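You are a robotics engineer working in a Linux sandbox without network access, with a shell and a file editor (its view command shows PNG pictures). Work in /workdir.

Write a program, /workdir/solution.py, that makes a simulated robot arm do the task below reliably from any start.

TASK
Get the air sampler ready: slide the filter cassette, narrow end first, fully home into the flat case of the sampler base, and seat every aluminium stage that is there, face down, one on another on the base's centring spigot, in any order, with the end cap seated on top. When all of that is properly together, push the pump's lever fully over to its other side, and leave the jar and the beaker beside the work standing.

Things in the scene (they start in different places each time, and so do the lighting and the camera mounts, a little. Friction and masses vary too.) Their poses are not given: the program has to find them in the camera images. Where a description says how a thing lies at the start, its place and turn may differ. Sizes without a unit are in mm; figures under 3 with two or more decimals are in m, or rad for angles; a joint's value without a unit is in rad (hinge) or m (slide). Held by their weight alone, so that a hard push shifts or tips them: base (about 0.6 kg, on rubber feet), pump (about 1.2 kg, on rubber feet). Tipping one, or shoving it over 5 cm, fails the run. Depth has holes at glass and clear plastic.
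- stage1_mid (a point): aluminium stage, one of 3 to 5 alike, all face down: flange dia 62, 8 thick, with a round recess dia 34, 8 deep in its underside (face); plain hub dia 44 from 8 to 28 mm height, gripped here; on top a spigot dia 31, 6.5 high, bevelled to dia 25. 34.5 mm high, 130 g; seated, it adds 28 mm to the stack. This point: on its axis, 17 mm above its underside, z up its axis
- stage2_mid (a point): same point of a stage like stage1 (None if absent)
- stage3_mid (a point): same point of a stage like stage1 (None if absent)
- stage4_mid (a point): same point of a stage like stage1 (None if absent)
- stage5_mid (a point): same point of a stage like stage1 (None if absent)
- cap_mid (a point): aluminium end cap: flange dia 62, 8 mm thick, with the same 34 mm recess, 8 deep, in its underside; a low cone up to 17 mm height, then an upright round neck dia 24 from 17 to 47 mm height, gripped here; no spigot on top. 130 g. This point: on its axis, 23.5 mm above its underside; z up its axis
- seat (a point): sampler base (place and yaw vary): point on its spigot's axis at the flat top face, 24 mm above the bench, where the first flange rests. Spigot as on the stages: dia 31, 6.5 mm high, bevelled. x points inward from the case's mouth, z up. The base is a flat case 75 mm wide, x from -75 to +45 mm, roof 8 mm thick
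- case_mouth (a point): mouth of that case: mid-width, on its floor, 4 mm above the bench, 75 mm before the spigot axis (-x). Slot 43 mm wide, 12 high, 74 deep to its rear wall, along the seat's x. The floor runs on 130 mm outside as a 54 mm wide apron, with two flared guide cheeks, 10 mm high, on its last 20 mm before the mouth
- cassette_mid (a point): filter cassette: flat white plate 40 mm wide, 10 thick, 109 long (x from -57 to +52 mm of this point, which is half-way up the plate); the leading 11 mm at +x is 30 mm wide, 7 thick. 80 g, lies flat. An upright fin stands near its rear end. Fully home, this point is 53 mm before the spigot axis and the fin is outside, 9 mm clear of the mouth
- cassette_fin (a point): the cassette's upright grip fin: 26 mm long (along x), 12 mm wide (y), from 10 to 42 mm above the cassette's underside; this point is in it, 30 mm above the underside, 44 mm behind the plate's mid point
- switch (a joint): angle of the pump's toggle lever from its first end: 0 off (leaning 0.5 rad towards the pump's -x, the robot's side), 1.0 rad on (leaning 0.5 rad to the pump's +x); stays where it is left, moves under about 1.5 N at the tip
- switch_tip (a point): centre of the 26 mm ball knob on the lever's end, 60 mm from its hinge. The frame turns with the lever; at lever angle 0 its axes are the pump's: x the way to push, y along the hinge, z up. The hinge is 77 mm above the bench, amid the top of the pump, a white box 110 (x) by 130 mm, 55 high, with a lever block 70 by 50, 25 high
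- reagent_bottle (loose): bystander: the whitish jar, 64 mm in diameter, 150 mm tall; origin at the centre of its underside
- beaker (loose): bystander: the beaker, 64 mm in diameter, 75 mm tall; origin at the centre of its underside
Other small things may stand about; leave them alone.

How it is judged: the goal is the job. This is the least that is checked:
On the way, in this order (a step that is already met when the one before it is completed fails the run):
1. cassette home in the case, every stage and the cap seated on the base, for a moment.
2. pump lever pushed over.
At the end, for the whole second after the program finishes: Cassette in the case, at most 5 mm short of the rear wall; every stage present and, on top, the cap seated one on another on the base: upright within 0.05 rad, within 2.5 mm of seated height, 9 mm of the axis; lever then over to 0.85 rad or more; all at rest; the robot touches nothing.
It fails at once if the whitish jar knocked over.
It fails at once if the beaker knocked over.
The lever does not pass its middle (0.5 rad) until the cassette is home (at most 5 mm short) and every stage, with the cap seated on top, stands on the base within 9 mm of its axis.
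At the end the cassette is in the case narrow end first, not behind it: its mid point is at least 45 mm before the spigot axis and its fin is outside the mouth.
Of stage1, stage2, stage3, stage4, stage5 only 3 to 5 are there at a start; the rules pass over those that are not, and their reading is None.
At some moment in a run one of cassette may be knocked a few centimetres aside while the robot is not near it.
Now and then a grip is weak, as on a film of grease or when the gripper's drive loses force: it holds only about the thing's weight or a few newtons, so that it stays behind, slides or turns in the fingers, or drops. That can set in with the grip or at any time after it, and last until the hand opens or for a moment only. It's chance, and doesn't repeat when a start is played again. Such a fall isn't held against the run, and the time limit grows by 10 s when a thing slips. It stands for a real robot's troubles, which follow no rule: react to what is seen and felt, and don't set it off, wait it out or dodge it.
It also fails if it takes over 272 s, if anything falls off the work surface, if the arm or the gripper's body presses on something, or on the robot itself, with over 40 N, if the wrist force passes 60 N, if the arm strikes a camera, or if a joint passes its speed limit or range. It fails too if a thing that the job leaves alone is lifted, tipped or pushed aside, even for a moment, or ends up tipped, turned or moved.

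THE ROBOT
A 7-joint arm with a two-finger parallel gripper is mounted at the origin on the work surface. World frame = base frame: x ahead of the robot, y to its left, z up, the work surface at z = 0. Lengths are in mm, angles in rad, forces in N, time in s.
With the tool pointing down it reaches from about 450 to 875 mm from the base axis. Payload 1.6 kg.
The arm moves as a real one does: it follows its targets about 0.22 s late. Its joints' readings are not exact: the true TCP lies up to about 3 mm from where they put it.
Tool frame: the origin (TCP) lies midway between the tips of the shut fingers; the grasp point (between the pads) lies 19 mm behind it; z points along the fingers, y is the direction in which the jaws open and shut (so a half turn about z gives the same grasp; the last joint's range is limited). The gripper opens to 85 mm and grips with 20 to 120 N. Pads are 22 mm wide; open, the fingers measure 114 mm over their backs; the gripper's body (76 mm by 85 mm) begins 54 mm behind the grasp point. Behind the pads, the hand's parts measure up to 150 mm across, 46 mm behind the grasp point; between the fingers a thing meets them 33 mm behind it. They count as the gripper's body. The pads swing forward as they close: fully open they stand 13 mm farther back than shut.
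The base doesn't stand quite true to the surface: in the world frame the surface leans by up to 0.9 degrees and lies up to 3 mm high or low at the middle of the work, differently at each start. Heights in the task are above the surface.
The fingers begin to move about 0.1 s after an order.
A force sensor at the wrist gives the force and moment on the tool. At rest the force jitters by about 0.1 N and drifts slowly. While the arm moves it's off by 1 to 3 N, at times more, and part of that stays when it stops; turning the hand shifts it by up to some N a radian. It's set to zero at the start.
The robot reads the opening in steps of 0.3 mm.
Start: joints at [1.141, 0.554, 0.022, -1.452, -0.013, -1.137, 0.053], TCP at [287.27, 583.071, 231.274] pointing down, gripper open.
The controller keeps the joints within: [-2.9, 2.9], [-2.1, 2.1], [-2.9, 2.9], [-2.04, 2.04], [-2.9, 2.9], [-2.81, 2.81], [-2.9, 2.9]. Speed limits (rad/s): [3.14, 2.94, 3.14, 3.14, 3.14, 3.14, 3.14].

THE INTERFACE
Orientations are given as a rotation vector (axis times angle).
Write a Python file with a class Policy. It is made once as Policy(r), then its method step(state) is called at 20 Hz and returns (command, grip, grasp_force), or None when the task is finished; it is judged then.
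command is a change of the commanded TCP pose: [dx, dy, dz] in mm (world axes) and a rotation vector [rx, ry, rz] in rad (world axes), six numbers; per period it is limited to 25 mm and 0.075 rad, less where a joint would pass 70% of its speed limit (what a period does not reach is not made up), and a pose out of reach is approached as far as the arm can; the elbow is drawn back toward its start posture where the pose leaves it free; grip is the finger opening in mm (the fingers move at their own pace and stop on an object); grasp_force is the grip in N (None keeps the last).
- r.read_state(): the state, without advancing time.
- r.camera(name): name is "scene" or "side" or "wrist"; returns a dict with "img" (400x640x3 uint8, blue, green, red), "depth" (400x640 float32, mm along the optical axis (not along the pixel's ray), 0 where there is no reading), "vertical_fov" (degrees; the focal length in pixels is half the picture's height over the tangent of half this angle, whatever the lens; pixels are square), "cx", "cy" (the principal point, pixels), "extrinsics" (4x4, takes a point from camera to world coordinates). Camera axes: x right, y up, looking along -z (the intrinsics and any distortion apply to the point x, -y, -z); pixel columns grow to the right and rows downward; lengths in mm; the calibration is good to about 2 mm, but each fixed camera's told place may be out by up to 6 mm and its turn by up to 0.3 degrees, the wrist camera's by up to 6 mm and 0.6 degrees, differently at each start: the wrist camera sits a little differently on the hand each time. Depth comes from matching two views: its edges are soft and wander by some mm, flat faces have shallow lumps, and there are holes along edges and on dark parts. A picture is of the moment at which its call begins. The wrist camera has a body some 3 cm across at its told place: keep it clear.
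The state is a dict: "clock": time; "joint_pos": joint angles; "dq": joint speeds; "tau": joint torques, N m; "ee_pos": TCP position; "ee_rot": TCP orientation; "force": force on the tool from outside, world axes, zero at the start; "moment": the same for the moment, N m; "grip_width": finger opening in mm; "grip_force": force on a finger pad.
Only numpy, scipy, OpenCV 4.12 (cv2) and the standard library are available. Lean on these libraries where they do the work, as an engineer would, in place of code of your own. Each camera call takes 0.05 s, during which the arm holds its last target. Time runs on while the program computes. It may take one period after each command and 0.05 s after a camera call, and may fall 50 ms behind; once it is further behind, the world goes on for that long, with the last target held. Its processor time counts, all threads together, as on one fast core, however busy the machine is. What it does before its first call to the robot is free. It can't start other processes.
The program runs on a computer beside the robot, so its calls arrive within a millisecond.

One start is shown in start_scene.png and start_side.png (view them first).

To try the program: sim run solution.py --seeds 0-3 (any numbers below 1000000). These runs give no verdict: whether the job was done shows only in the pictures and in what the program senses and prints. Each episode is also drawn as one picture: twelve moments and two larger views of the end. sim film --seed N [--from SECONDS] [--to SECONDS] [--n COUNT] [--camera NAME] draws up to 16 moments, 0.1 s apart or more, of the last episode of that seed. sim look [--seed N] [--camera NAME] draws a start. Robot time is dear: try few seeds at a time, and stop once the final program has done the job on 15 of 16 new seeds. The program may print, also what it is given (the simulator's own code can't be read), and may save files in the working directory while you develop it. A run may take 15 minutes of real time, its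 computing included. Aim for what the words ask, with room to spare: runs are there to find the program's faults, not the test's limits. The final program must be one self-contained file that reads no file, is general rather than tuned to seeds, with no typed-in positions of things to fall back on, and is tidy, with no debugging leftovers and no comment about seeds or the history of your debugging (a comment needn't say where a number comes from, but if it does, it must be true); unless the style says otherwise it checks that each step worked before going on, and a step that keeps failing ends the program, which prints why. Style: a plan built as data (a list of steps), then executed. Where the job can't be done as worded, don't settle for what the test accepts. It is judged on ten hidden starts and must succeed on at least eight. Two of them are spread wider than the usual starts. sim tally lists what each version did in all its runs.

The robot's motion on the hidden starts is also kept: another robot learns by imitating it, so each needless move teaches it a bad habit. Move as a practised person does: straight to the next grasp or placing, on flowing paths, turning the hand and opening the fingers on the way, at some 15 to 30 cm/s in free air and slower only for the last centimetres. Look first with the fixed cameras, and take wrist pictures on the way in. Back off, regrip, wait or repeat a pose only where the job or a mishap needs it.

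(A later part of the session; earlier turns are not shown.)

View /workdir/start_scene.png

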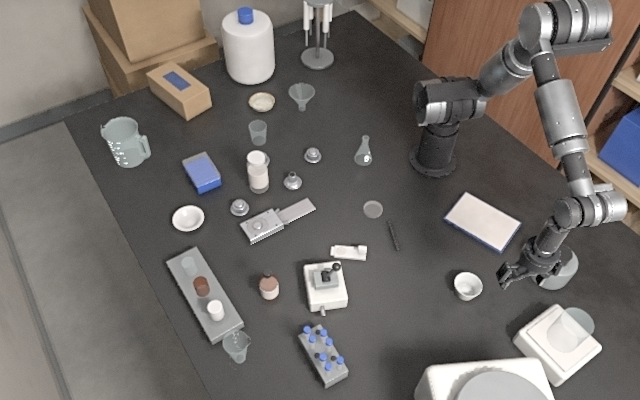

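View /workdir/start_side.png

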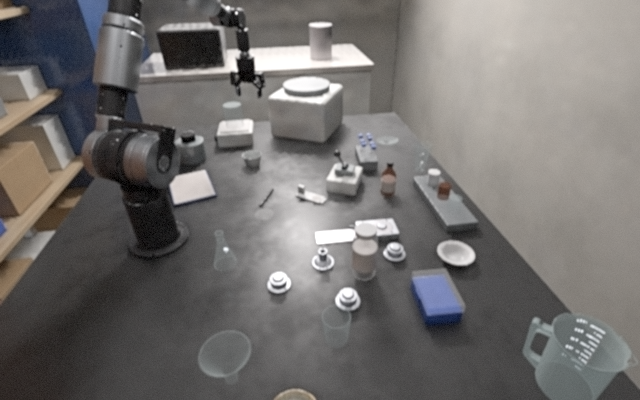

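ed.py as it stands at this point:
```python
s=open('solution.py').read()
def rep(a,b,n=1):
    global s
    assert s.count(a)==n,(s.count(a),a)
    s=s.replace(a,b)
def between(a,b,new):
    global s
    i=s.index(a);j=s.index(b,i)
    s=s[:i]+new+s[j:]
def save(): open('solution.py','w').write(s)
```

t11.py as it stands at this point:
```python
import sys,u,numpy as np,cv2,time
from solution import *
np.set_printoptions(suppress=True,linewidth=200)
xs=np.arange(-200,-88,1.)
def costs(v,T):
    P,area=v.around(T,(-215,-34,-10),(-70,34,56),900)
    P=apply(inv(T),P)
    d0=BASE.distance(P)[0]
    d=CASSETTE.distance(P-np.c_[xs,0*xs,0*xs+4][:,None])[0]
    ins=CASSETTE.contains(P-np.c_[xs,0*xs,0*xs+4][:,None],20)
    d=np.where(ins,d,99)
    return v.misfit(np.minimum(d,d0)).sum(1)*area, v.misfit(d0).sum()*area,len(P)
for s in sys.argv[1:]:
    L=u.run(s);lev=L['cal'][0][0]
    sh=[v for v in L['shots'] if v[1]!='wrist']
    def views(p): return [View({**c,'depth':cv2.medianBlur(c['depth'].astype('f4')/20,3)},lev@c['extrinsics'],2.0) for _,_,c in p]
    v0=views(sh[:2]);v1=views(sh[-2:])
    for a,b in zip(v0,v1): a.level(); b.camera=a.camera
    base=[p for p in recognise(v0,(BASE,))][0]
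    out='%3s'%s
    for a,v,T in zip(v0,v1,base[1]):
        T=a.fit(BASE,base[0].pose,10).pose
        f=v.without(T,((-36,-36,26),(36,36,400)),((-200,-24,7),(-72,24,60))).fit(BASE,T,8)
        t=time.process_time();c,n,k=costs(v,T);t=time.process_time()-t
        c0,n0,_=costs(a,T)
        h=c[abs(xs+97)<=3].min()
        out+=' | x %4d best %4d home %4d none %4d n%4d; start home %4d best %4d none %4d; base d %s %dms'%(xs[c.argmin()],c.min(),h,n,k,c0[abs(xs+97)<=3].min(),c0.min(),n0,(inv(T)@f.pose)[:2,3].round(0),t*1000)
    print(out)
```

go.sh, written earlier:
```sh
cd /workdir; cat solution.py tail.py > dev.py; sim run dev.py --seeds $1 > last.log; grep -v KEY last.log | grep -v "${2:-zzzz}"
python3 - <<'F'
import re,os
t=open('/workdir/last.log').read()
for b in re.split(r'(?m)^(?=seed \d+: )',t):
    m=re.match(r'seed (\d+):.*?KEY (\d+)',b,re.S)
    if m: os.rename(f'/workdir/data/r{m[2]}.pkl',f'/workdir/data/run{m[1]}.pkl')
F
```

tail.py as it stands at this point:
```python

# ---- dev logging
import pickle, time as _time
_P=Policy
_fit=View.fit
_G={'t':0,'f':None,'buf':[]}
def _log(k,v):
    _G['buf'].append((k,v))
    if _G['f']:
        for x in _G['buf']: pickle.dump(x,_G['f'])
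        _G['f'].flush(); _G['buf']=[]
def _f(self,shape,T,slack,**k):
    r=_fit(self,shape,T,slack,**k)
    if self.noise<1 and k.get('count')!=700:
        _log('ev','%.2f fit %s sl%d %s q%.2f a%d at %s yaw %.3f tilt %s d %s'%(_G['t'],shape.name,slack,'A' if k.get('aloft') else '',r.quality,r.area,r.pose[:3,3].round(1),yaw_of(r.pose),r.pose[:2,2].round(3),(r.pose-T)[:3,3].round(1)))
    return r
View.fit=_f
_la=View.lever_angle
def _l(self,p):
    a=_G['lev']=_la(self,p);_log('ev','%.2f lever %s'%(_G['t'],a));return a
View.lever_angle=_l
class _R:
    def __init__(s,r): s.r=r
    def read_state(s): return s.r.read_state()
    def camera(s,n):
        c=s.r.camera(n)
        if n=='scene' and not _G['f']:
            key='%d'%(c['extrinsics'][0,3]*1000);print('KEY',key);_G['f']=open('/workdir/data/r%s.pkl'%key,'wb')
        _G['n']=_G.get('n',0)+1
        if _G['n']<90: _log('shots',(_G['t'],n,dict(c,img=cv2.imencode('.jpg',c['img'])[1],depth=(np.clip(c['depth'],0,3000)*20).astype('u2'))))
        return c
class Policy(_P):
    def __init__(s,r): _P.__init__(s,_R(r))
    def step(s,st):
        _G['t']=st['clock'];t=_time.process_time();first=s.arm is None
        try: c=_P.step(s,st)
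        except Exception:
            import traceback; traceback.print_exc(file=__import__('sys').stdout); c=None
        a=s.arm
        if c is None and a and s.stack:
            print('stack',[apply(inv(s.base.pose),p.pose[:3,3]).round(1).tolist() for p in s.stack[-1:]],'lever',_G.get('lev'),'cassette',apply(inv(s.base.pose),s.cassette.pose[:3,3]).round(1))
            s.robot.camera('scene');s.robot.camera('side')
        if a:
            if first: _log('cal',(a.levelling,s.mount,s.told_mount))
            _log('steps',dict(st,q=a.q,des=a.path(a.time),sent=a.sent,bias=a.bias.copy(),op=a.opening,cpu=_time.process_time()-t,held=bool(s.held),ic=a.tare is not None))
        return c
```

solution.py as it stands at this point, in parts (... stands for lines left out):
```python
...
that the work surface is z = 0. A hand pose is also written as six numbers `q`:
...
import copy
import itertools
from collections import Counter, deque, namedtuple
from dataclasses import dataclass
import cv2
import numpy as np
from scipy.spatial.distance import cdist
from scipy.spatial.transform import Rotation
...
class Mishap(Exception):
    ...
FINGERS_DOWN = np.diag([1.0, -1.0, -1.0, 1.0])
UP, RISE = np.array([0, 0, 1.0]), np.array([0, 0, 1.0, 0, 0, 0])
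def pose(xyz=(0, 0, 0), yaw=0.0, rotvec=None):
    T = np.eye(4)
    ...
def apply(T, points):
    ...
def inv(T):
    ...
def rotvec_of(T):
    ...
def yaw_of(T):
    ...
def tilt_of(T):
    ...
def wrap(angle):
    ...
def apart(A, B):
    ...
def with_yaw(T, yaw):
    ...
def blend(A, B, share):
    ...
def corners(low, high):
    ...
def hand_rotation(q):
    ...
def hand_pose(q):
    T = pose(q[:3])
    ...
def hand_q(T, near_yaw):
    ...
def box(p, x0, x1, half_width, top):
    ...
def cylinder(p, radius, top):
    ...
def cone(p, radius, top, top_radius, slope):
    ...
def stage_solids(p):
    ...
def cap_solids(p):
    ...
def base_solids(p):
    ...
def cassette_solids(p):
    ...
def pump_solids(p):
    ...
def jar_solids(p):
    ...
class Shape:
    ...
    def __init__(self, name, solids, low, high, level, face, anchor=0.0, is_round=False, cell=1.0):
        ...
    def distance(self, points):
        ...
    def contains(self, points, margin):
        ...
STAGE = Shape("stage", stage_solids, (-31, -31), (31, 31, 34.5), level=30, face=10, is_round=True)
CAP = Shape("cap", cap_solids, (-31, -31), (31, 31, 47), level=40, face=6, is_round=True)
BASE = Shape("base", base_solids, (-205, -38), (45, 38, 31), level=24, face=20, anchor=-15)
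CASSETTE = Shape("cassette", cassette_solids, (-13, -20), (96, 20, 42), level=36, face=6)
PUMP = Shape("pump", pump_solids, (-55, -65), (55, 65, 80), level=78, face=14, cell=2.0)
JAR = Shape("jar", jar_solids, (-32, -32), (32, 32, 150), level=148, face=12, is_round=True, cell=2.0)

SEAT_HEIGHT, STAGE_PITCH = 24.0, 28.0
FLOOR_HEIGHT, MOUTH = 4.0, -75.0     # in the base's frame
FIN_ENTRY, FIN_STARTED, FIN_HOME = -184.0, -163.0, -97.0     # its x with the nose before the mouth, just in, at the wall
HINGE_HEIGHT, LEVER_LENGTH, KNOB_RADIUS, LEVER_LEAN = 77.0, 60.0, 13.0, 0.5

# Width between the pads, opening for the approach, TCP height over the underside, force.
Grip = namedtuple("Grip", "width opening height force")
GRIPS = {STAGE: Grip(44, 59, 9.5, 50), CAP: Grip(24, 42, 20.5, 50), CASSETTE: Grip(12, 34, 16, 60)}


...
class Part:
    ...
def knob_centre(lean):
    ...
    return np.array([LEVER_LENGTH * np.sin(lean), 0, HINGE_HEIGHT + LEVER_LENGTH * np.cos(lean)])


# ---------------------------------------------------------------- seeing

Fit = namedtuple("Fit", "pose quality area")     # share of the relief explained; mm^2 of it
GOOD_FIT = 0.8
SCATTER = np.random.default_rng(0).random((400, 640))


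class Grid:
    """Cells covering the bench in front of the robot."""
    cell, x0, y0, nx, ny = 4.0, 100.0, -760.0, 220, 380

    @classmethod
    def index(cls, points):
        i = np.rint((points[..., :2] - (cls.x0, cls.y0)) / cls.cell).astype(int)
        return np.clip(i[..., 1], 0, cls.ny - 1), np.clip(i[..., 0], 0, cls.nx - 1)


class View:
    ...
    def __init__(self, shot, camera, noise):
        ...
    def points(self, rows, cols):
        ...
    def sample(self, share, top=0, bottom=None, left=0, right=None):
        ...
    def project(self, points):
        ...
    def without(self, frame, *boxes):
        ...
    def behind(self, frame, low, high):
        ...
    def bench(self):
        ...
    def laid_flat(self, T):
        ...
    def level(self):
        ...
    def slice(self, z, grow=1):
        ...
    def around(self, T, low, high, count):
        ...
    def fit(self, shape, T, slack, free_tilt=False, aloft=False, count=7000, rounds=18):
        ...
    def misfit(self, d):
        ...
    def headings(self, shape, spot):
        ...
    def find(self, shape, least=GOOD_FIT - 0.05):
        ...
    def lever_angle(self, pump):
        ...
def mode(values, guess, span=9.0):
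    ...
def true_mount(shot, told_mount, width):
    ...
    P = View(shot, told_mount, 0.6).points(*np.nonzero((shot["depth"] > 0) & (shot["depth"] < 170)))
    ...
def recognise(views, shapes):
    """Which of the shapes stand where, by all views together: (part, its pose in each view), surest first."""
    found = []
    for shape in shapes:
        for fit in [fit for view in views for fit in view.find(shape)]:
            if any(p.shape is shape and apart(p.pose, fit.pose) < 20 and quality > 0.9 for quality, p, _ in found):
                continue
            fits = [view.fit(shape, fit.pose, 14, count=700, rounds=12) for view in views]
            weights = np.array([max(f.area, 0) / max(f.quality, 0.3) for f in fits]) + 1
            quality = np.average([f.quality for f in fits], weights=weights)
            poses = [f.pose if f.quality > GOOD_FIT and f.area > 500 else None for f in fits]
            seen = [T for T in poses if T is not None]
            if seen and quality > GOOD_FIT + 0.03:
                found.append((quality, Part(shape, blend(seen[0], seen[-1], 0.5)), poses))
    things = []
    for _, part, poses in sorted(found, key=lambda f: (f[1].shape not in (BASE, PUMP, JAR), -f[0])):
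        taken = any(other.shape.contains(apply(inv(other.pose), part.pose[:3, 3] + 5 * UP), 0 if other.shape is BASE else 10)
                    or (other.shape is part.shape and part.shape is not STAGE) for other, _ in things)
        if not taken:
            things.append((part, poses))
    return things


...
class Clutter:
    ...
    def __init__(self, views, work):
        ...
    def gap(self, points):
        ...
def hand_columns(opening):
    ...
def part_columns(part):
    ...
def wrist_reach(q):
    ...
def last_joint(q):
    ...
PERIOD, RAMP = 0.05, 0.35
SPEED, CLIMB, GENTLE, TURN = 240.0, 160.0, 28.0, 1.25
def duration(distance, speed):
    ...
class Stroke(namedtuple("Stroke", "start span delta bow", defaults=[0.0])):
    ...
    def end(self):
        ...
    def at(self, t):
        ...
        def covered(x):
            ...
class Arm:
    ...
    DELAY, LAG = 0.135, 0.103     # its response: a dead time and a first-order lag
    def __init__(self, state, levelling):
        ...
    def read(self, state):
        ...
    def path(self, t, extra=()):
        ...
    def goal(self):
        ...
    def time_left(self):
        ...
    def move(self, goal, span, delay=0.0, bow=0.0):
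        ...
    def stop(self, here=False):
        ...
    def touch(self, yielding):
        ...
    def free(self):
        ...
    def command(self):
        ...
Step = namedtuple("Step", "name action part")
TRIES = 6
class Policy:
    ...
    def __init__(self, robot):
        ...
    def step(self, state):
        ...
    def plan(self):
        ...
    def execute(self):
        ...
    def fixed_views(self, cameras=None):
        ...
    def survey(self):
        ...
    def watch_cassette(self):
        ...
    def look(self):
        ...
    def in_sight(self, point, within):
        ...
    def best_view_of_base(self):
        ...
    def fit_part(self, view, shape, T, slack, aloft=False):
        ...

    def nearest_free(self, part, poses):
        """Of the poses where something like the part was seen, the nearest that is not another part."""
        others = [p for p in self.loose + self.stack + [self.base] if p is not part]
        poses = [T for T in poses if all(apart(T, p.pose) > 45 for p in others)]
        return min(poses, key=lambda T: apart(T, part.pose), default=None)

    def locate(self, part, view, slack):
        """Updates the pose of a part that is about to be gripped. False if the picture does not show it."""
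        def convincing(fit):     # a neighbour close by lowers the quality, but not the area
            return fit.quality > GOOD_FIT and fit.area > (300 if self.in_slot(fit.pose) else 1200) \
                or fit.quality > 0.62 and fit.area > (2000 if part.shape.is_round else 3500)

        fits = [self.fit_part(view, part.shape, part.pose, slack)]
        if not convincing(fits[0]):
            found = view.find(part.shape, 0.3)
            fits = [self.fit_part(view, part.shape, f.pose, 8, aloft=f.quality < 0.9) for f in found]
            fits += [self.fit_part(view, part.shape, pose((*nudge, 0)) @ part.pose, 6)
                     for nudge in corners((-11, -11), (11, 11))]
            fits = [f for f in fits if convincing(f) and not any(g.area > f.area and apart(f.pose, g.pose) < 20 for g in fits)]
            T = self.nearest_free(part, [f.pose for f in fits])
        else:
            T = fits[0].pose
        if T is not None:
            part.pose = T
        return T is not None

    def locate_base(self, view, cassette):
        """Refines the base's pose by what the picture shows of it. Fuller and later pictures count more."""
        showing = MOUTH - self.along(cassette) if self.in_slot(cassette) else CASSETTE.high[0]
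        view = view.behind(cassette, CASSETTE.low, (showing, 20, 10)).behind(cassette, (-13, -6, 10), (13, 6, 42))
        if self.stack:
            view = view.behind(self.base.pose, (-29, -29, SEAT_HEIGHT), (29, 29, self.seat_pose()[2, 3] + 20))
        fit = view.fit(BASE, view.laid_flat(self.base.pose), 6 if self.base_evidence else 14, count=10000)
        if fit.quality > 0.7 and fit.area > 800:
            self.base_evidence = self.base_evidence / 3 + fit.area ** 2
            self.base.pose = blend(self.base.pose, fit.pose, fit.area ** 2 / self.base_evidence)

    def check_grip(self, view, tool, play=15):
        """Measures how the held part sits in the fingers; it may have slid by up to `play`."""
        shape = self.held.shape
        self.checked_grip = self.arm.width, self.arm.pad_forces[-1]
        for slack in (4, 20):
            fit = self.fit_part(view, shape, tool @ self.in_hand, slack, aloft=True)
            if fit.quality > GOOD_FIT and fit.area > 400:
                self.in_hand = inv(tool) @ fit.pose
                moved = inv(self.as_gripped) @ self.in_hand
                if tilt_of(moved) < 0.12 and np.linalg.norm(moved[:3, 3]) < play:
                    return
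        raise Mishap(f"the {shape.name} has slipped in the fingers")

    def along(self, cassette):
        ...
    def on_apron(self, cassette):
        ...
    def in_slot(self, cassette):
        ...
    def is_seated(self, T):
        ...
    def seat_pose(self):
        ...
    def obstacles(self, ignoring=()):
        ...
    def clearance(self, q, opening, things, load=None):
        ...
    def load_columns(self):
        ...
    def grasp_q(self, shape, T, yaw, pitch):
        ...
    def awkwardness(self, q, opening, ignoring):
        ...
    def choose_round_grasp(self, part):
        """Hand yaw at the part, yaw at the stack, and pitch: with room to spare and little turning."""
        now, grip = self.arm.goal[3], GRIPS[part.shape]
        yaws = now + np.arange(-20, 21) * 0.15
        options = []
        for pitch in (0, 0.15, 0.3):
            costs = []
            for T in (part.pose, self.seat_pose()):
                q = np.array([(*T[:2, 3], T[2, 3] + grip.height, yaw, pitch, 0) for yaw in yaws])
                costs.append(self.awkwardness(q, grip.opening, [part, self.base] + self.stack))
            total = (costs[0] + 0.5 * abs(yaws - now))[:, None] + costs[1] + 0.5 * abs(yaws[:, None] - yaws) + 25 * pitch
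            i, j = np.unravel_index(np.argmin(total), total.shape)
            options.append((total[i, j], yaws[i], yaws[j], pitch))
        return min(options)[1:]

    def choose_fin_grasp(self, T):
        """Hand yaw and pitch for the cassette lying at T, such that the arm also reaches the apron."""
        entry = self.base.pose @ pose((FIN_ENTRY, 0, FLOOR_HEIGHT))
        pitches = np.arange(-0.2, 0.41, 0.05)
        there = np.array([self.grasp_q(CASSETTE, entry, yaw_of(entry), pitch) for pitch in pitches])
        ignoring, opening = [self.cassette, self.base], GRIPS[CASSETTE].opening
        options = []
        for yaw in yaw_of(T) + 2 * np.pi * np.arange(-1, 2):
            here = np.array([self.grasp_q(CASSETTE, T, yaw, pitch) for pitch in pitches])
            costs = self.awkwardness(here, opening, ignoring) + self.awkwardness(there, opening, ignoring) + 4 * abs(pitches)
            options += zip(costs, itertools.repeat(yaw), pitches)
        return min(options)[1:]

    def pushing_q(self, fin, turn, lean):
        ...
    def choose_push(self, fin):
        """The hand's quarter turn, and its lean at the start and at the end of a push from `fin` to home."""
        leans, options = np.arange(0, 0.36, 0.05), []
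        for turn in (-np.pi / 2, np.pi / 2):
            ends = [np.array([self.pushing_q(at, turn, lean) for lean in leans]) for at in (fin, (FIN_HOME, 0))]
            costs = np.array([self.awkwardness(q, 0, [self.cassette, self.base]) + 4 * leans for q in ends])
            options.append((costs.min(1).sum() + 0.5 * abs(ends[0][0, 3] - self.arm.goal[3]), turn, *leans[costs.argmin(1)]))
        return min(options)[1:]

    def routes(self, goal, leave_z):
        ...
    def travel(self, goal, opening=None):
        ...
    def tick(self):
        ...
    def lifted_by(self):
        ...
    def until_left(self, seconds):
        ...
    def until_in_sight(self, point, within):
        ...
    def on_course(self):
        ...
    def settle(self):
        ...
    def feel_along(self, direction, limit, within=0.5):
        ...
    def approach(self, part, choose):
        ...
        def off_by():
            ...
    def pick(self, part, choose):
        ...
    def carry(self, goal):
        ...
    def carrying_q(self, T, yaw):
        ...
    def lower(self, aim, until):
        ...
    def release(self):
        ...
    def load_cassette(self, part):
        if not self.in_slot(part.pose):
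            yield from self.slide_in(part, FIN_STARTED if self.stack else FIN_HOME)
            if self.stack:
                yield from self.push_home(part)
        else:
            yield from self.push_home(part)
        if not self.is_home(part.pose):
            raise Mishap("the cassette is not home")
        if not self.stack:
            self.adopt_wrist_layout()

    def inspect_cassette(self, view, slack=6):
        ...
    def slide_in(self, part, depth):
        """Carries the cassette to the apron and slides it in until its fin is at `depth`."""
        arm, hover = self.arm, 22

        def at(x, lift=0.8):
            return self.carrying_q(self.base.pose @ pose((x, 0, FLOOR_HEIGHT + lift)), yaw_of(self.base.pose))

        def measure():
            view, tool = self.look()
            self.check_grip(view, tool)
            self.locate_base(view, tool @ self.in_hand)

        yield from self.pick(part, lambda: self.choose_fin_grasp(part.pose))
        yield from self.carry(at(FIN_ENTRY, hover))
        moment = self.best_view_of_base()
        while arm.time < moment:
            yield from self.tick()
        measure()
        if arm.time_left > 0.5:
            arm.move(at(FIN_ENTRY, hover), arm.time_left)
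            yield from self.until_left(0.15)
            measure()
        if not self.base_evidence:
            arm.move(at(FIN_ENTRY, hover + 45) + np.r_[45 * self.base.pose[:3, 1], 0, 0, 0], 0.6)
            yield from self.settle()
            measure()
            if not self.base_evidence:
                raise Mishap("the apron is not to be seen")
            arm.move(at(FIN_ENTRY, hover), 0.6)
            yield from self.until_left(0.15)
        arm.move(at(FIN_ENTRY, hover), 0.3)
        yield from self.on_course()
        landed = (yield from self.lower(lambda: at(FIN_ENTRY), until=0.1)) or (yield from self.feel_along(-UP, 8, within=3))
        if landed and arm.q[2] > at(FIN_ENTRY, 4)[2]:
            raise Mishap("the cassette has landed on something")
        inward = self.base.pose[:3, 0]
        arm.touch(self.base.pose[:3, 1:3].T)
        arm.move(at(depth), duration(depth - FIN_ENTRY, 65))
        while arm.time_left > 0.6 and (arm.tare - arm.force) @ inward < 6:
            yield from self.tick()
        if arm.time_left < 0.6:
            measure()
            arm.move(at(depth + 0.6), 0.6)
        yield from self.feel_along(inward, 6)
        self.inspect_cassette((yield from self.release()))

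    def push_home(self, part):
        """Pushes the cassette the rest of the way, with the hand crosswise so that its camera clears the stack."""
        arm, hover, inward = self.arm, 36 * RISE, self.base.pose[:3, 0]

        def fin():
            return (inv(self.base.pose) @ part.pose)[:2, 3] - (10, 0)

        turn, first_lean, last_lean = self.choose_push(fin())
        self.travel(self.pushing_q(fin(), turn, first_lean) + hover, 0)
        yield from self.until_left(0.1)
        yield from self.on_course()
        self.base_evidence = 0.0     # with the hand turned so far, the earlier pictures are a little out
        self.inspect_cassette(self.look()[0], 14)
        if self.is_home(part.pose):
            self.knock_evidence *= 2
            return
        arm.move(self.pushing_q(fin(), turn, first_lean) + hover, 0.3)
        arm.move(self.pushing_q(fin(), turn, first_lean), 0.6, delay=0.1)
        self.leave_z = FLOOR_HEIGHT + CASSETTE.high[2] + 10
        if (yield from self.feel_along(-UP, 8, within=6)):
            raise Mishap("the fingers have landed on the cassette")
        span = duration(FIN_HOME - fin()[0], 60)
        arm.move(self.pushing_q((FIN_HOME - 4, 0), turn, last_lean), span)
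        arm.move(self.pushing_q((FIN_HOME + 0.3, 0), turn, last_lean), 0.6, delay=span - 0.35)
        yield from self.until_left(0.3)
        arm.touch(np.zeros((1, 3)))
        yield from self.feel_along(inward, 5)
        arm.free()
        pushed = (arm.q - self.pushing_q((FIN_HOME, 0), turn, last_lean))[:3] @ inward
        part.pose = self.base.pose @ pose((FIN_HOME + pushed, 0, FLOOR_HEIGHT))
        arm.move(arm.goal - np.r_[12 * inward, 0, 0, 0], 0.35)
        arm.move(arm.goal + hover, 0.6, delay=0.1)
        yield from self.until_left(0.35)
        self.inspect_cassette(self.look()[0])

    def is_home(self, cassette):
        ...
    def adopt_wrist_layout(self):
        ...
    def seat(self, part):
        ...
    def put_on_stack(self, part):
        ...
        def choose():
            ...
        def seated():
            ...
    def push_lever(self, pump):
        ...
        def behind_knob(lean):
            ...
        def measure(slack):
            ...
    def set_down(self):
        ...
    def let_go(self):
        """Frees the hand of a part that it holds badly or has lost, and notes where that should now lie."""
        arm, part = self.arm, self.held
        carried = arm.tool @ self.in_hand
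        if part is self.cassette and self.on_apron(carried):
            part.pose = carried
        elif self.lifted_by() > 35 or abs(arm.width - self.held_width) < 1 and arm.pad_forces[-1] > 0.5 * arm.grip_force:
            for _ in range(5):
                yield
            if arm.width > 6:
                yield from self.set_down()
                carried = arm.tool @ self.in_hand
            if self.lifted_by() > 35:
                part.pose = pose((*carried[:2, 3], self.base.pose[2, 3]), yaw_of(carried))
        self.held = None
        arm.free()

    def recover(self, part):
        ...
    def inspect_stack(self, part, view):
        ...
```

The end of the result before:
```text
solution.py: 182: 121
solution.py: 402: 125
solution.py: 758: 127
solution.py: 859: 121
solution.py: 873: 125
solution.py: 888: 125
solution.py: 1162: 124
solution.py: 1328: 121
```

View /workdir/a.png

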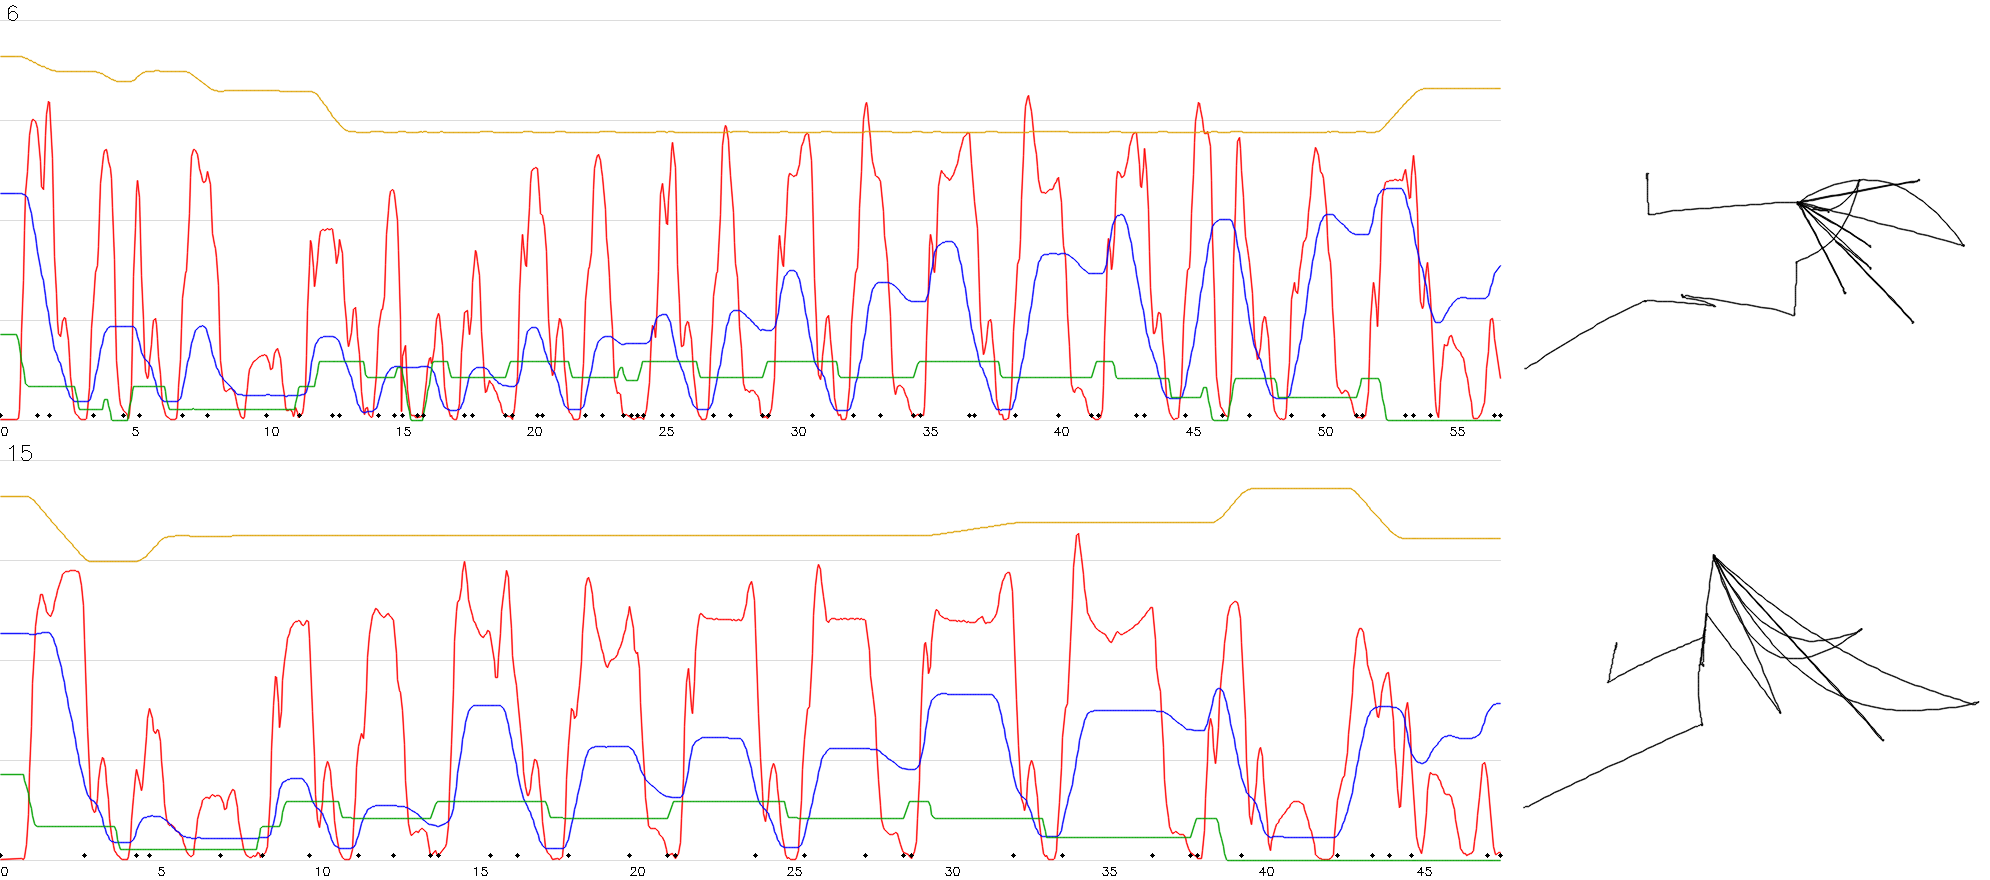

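```bash
cd /workdir; cat > ed5.py <<'F'
from ed import *
rep('''SCATTER = np.random.default_rng(0).random((400, 640))
''','''SCATTER = np.random.default_rng(0).random((400, 640))


def convincing(fit, shape, least_area):
    """A neighbour close by lowers a right fit's quality but not its area, so a large area makes up for it."""
    large = fit.area > (2000 if shape.is_round else 3500)
    return fit.quality > (0.62 if large else GOOD_FIT) and fit.area > least_area
''')
between('    def locate(self','    def locate_base(','''    def locate(self, part, view, slack):
        """Updates the pose of a part that is about to be gripped. False if the picture does not show it."""
        shape = part.shape
        fit = self.fit_part(view, shape, part.pose, slack)
        T = fit.pose
        if not convincing(fit, shape, 300 if self.in_slot(T) else 1200):
            fits = [self.fit_part(view, shape, f.pose, 8, aloft=f.quality < 0.9) for f in view.find(shape, 0.3)]
            fits += [self.fit_part(view, shape, pose((*nudge, 0)) @ part.pose, 6)
                     for nudge in corners((-11, -11), (11, 11))]
            best = [f for f in fits if not any(g.area > f.area and apart(f.pose, g.pose) < 20 for g in fits)]
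            T = self.nearest_free(part, [f.pose for f in best if convincing(f, shape, 1200)])
        if T is not None:
            part.pose = T
        return T is not None

''')
rep('if fit.quality > GOOD_FIT and fit.area > 400:','if convincing(fit, shape, 400):')
rep('''FIN_ENTRY, FIN_STARTED, FIN_HOME = -184.0, -163.0, -97.0     # its x with the nose before the mouth, just in, at the wall
''','''FIN_ENTRY, FIN_STARTED, FIN_HOME = -184.0, -163.0, -97.0     # x with the nose before the mouth, just in, at the wall
''')
rep('''        taken = any(other.shape.contains(apply(inv(other.pose), part.pose[:3, 3] + 5 * UP), 0 if other.shape is BASE else 10)
''','''        middle = part.pose[:3, 3] + 5 * UP
        taken = any(other.shape.contains(apply(inv(other.pose), middle), 0 if other.shape is BASE else 10)
''')
rep('''            total = (costs[0] + 0.5 * abs(yaws - now))[:, None] + costs[1] + 0.5 * abs(yaws[:, None] - yaws) + 25 * pitch
''','''            turning = abs(yaws - now)[:, None] + abs(yaws[:, None] - yaws)
            total = costs[0][:, None] + costs[1] + 0.5 * turning + 25 * pitch
''')
rep('''            costs = self.awkwardness(here, opening, ignoring) + self.awkwardness(there, opening, ignoring) + 4 * abs(pitches)
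''','''            costs = sum(self.awkwardness(q, opening, ignoring) for q in (here, there)) + 4 * abs(pitches)
''')
rep('''            options.append((costs.min(1).sum() + 0.5 * abs(ends[0][0, 3] - self.arm.goal[3]), turn, *leans[costs.argmin(1)]))
''','''            turning = abs(ends[0][0, 3] - self.arm.goal[3])
            options.append((costs.min(1).sum() + 0.5 * turning, turn, *leans[costs.argmin(1)]))
''')
rep('''        landed = (yield from self.lower(lambda: at(FIN_ENTRY), until=0.1)) or (yield from self.feel_along(-UP, 8, within=3))
''','''        landed = yield from self.lower(lambda: at(FIN_ENTRY), until=0.1)
        landed = landed or (yield from self.feel_along(-UP, 8, within=3))
''')
rep('''        if part is self.cassette and self.on_apron(carried):
            part.pose = carried
        elif self.lifted_by() > 35 or abs(arm.width - self.held_width) < 1 and arm.pad_forces[-1] > 0.5 * arm.grip_force:
''','''        firm = abs(arm.width - self.held_width) < 1 and arm.pad_forces[-1] > 0.5 * arm.grip_force
        if part is self.cassette and self.on_apron(carried):
            part.pose = carried
        elif firm or self.lifted_by() > 35:
''')
rep('''        if not self.in_slot(part.pose):
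            yield from self.slide_in(part, FIN_STARTED if self.stack else FIN_HOME)
            if self.stack:
                yield from self.push_home(part)
        else:
            yield from self.push_home(part)
''','''        if self.in_slot(part.pose):
            yield from self.push_home(part)
        elif self.stack:     # gripping the fin all the way would bring the camera up against the stack
            yield from self.slide_in(part, FIN_STARTED)
            yield from self.push_home(part)
        else:
            yield from self.slide_in(part, FIN_HOME)
''')
rep('''        if self.is_home(part.pose):
            self.knock_evidence *= 2
''','''        if self.is_home(part.pose):     # a false alarm: it takes more to raise the next
            self.knock_evidence *= 2
''')
save()
F
python3 ed5.py; awk 'length>120{print FILENAME": "FNR": "length}' solution.py
python3 - <<'F'
s=open('/workdir/tail.py').read()
s=s.replace("if _G['n']<90:","if _G['n']<110:")
open('/workdir/tail.py','w').write(s)
F
bash go.sh 24-31 'done\|printed\|drawn'; python3 t11.py $(seq 24 31) | cut -c1-50,95-155
```

```text
seed 24: ran (41.31 s, 0.46 s of it while the program computed)
  peaks (forces smoothed over 0.04 s; joint_speed as a share of its limit): {'wrist_N': 21.72, 'joint_speed': 0.45}
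    11.2 s: seat stage 1 of 3: the grip on the stage has gone slack
    stack [[0.2, 0.2, 107.7]] lever 1.0000000000000009 cassette [-97.6  -0.2   4. ]
seed 25: ran (56.35 s, 0.4 s of it while the program computed)
  peaks (forces smoothed over 0.04 s; joint_speed as a share of its limit): {'wrist_N': 23.4, 'joint_speed': 0.38}
    4.0 s: slide the cassette home: the grip on the cassette has gone slack
    6.5 s: slide the cassette home: the grip on the cassette has gone slack
    stack [[-0.1, 1.4, 163.3]] lever 1.0000000000000009 cassette [-97.6   1.    4. ]
seed 26: ran (42.35 s, 0.45 s of it while the program computed)
  peaks (forces smoothed over 0.04 s; joint_speed as a share of its limit): {'wrist_N': 18.3, 'joint_speed': 0.5}
    4.3 s: slide the cassette home: the grip on the cassette has gone slack
    stack [[-0.0, 1.2, 108.3]] lever 1.0000000000000009 cassette [-97.4   0.3   4. ]
seed 27: ran (40.43 s, 0.42 s of it while the program computed)
  peaks (forces smoothed over 0.04 s; joint_speed as a share of its limit): {'wrist_N': 18.55, 'joint_speed': 0.48}
    stack [[0.3, -0.1, 107.8]] lever 1.0000000000000009 cassette [-97.4  -0.6   4. ]
seed 28: ran (58.4 s, 0.5 s of it while the program computed)
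  peaks (forces smoothed over 0.04 s; joint_speed as a share of its limit): {'wrist_N': 26.31, 'joint_speed': 0.49}
    47.3 s: the cassette has been moved
    47.3 s: push the lever over: the cassette has to go back in first
    stack [[-0.3, 1.5, 136.2]] lever 1.0000000000000009 cassette [-96.8   0.3   4.1]
seed 29: ran (56.62 s, 0.32 s of it while the program computed)
  peaks (forces smoothed over 0.04 s; joint_speed as a share of its limit): {'wrist_N': 21.94, 'joint_speed': 0.44}
    17.1 s: seat stage 2 of 5: the grip on the stage has gone slack
    stack [[0.0, 1.6, 164.0]] lever 1.0000000000000009 cassette [-98.   -0.4   4. ]
seed 30: ran (39.3 s, 0.5 s of it while the program computed)
  peaks (forces smoothed over 0.04 s; joint_speed as a share of its limit): {'wrist_N': 24.23, 'joint_speed': 0.38}
    stack [[0.2, 0.5, 107.3]] lever 1.0000000000000009 cassette [-97.4   0.3   3.9]
seed 31: ran (51.58 s, 0.53 s of it while the program computed)
  peaks (forces smoothed over 0.04 s; joint_speed as a share of its limit): {'wrist_N': 22.18, 'joint_speed': 0.57}
    40.2 s: the cassette has been moved
    stack [[0.7, 0.3, 136.0]] lever 1.0100000000000011 cassette [-97.4  -2.6   4.1]
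8 run
 24 | x  -99 best  527 home  527 none 1333 n 477; [0. 1.] 9ms | x  -99 best  141 home  141 none 1156 n 540; sta
 25 | x  -98 best  351 home  351 none 1358 n 529; [0. 0.] 11ms | x  -98 best  125 home  125 none 1303 n 556; st
 26 | x -100 best  312 home  312 none 1124 n 575; [2. 1.] 12ms | x  -97 best  122 home  122 none 1268 n 625; st
 27 | x  -99 best  361 home  361 none 1464 n 554; [-1. -2.] 11ms | x -100 best  187 home  187 none 1453 n 611; 
 28 | x  -94 best  160 home  160 none  947 n 644; [ 1. -1.] 14ms | x  -95 best  166 home  166 none 1044 n 432; 
 29 | x -105 best  425 home  456 none 1426 n 548; [-2.  2.] 11ms | x -100 best  190 home  190 none 1271 n 508; 
 30 | x -109 best  701 home  794 none 1930 n 558; [ 5. -1.] 13ms | x  -97 best   98 home   98 none 1202 n 706; 
 31 | x  -98 best  459 home  459 none 1440 n 370; [2. 0.] 8ms | x  -98 best  249 home  249 none 1136 n 572; sta
```

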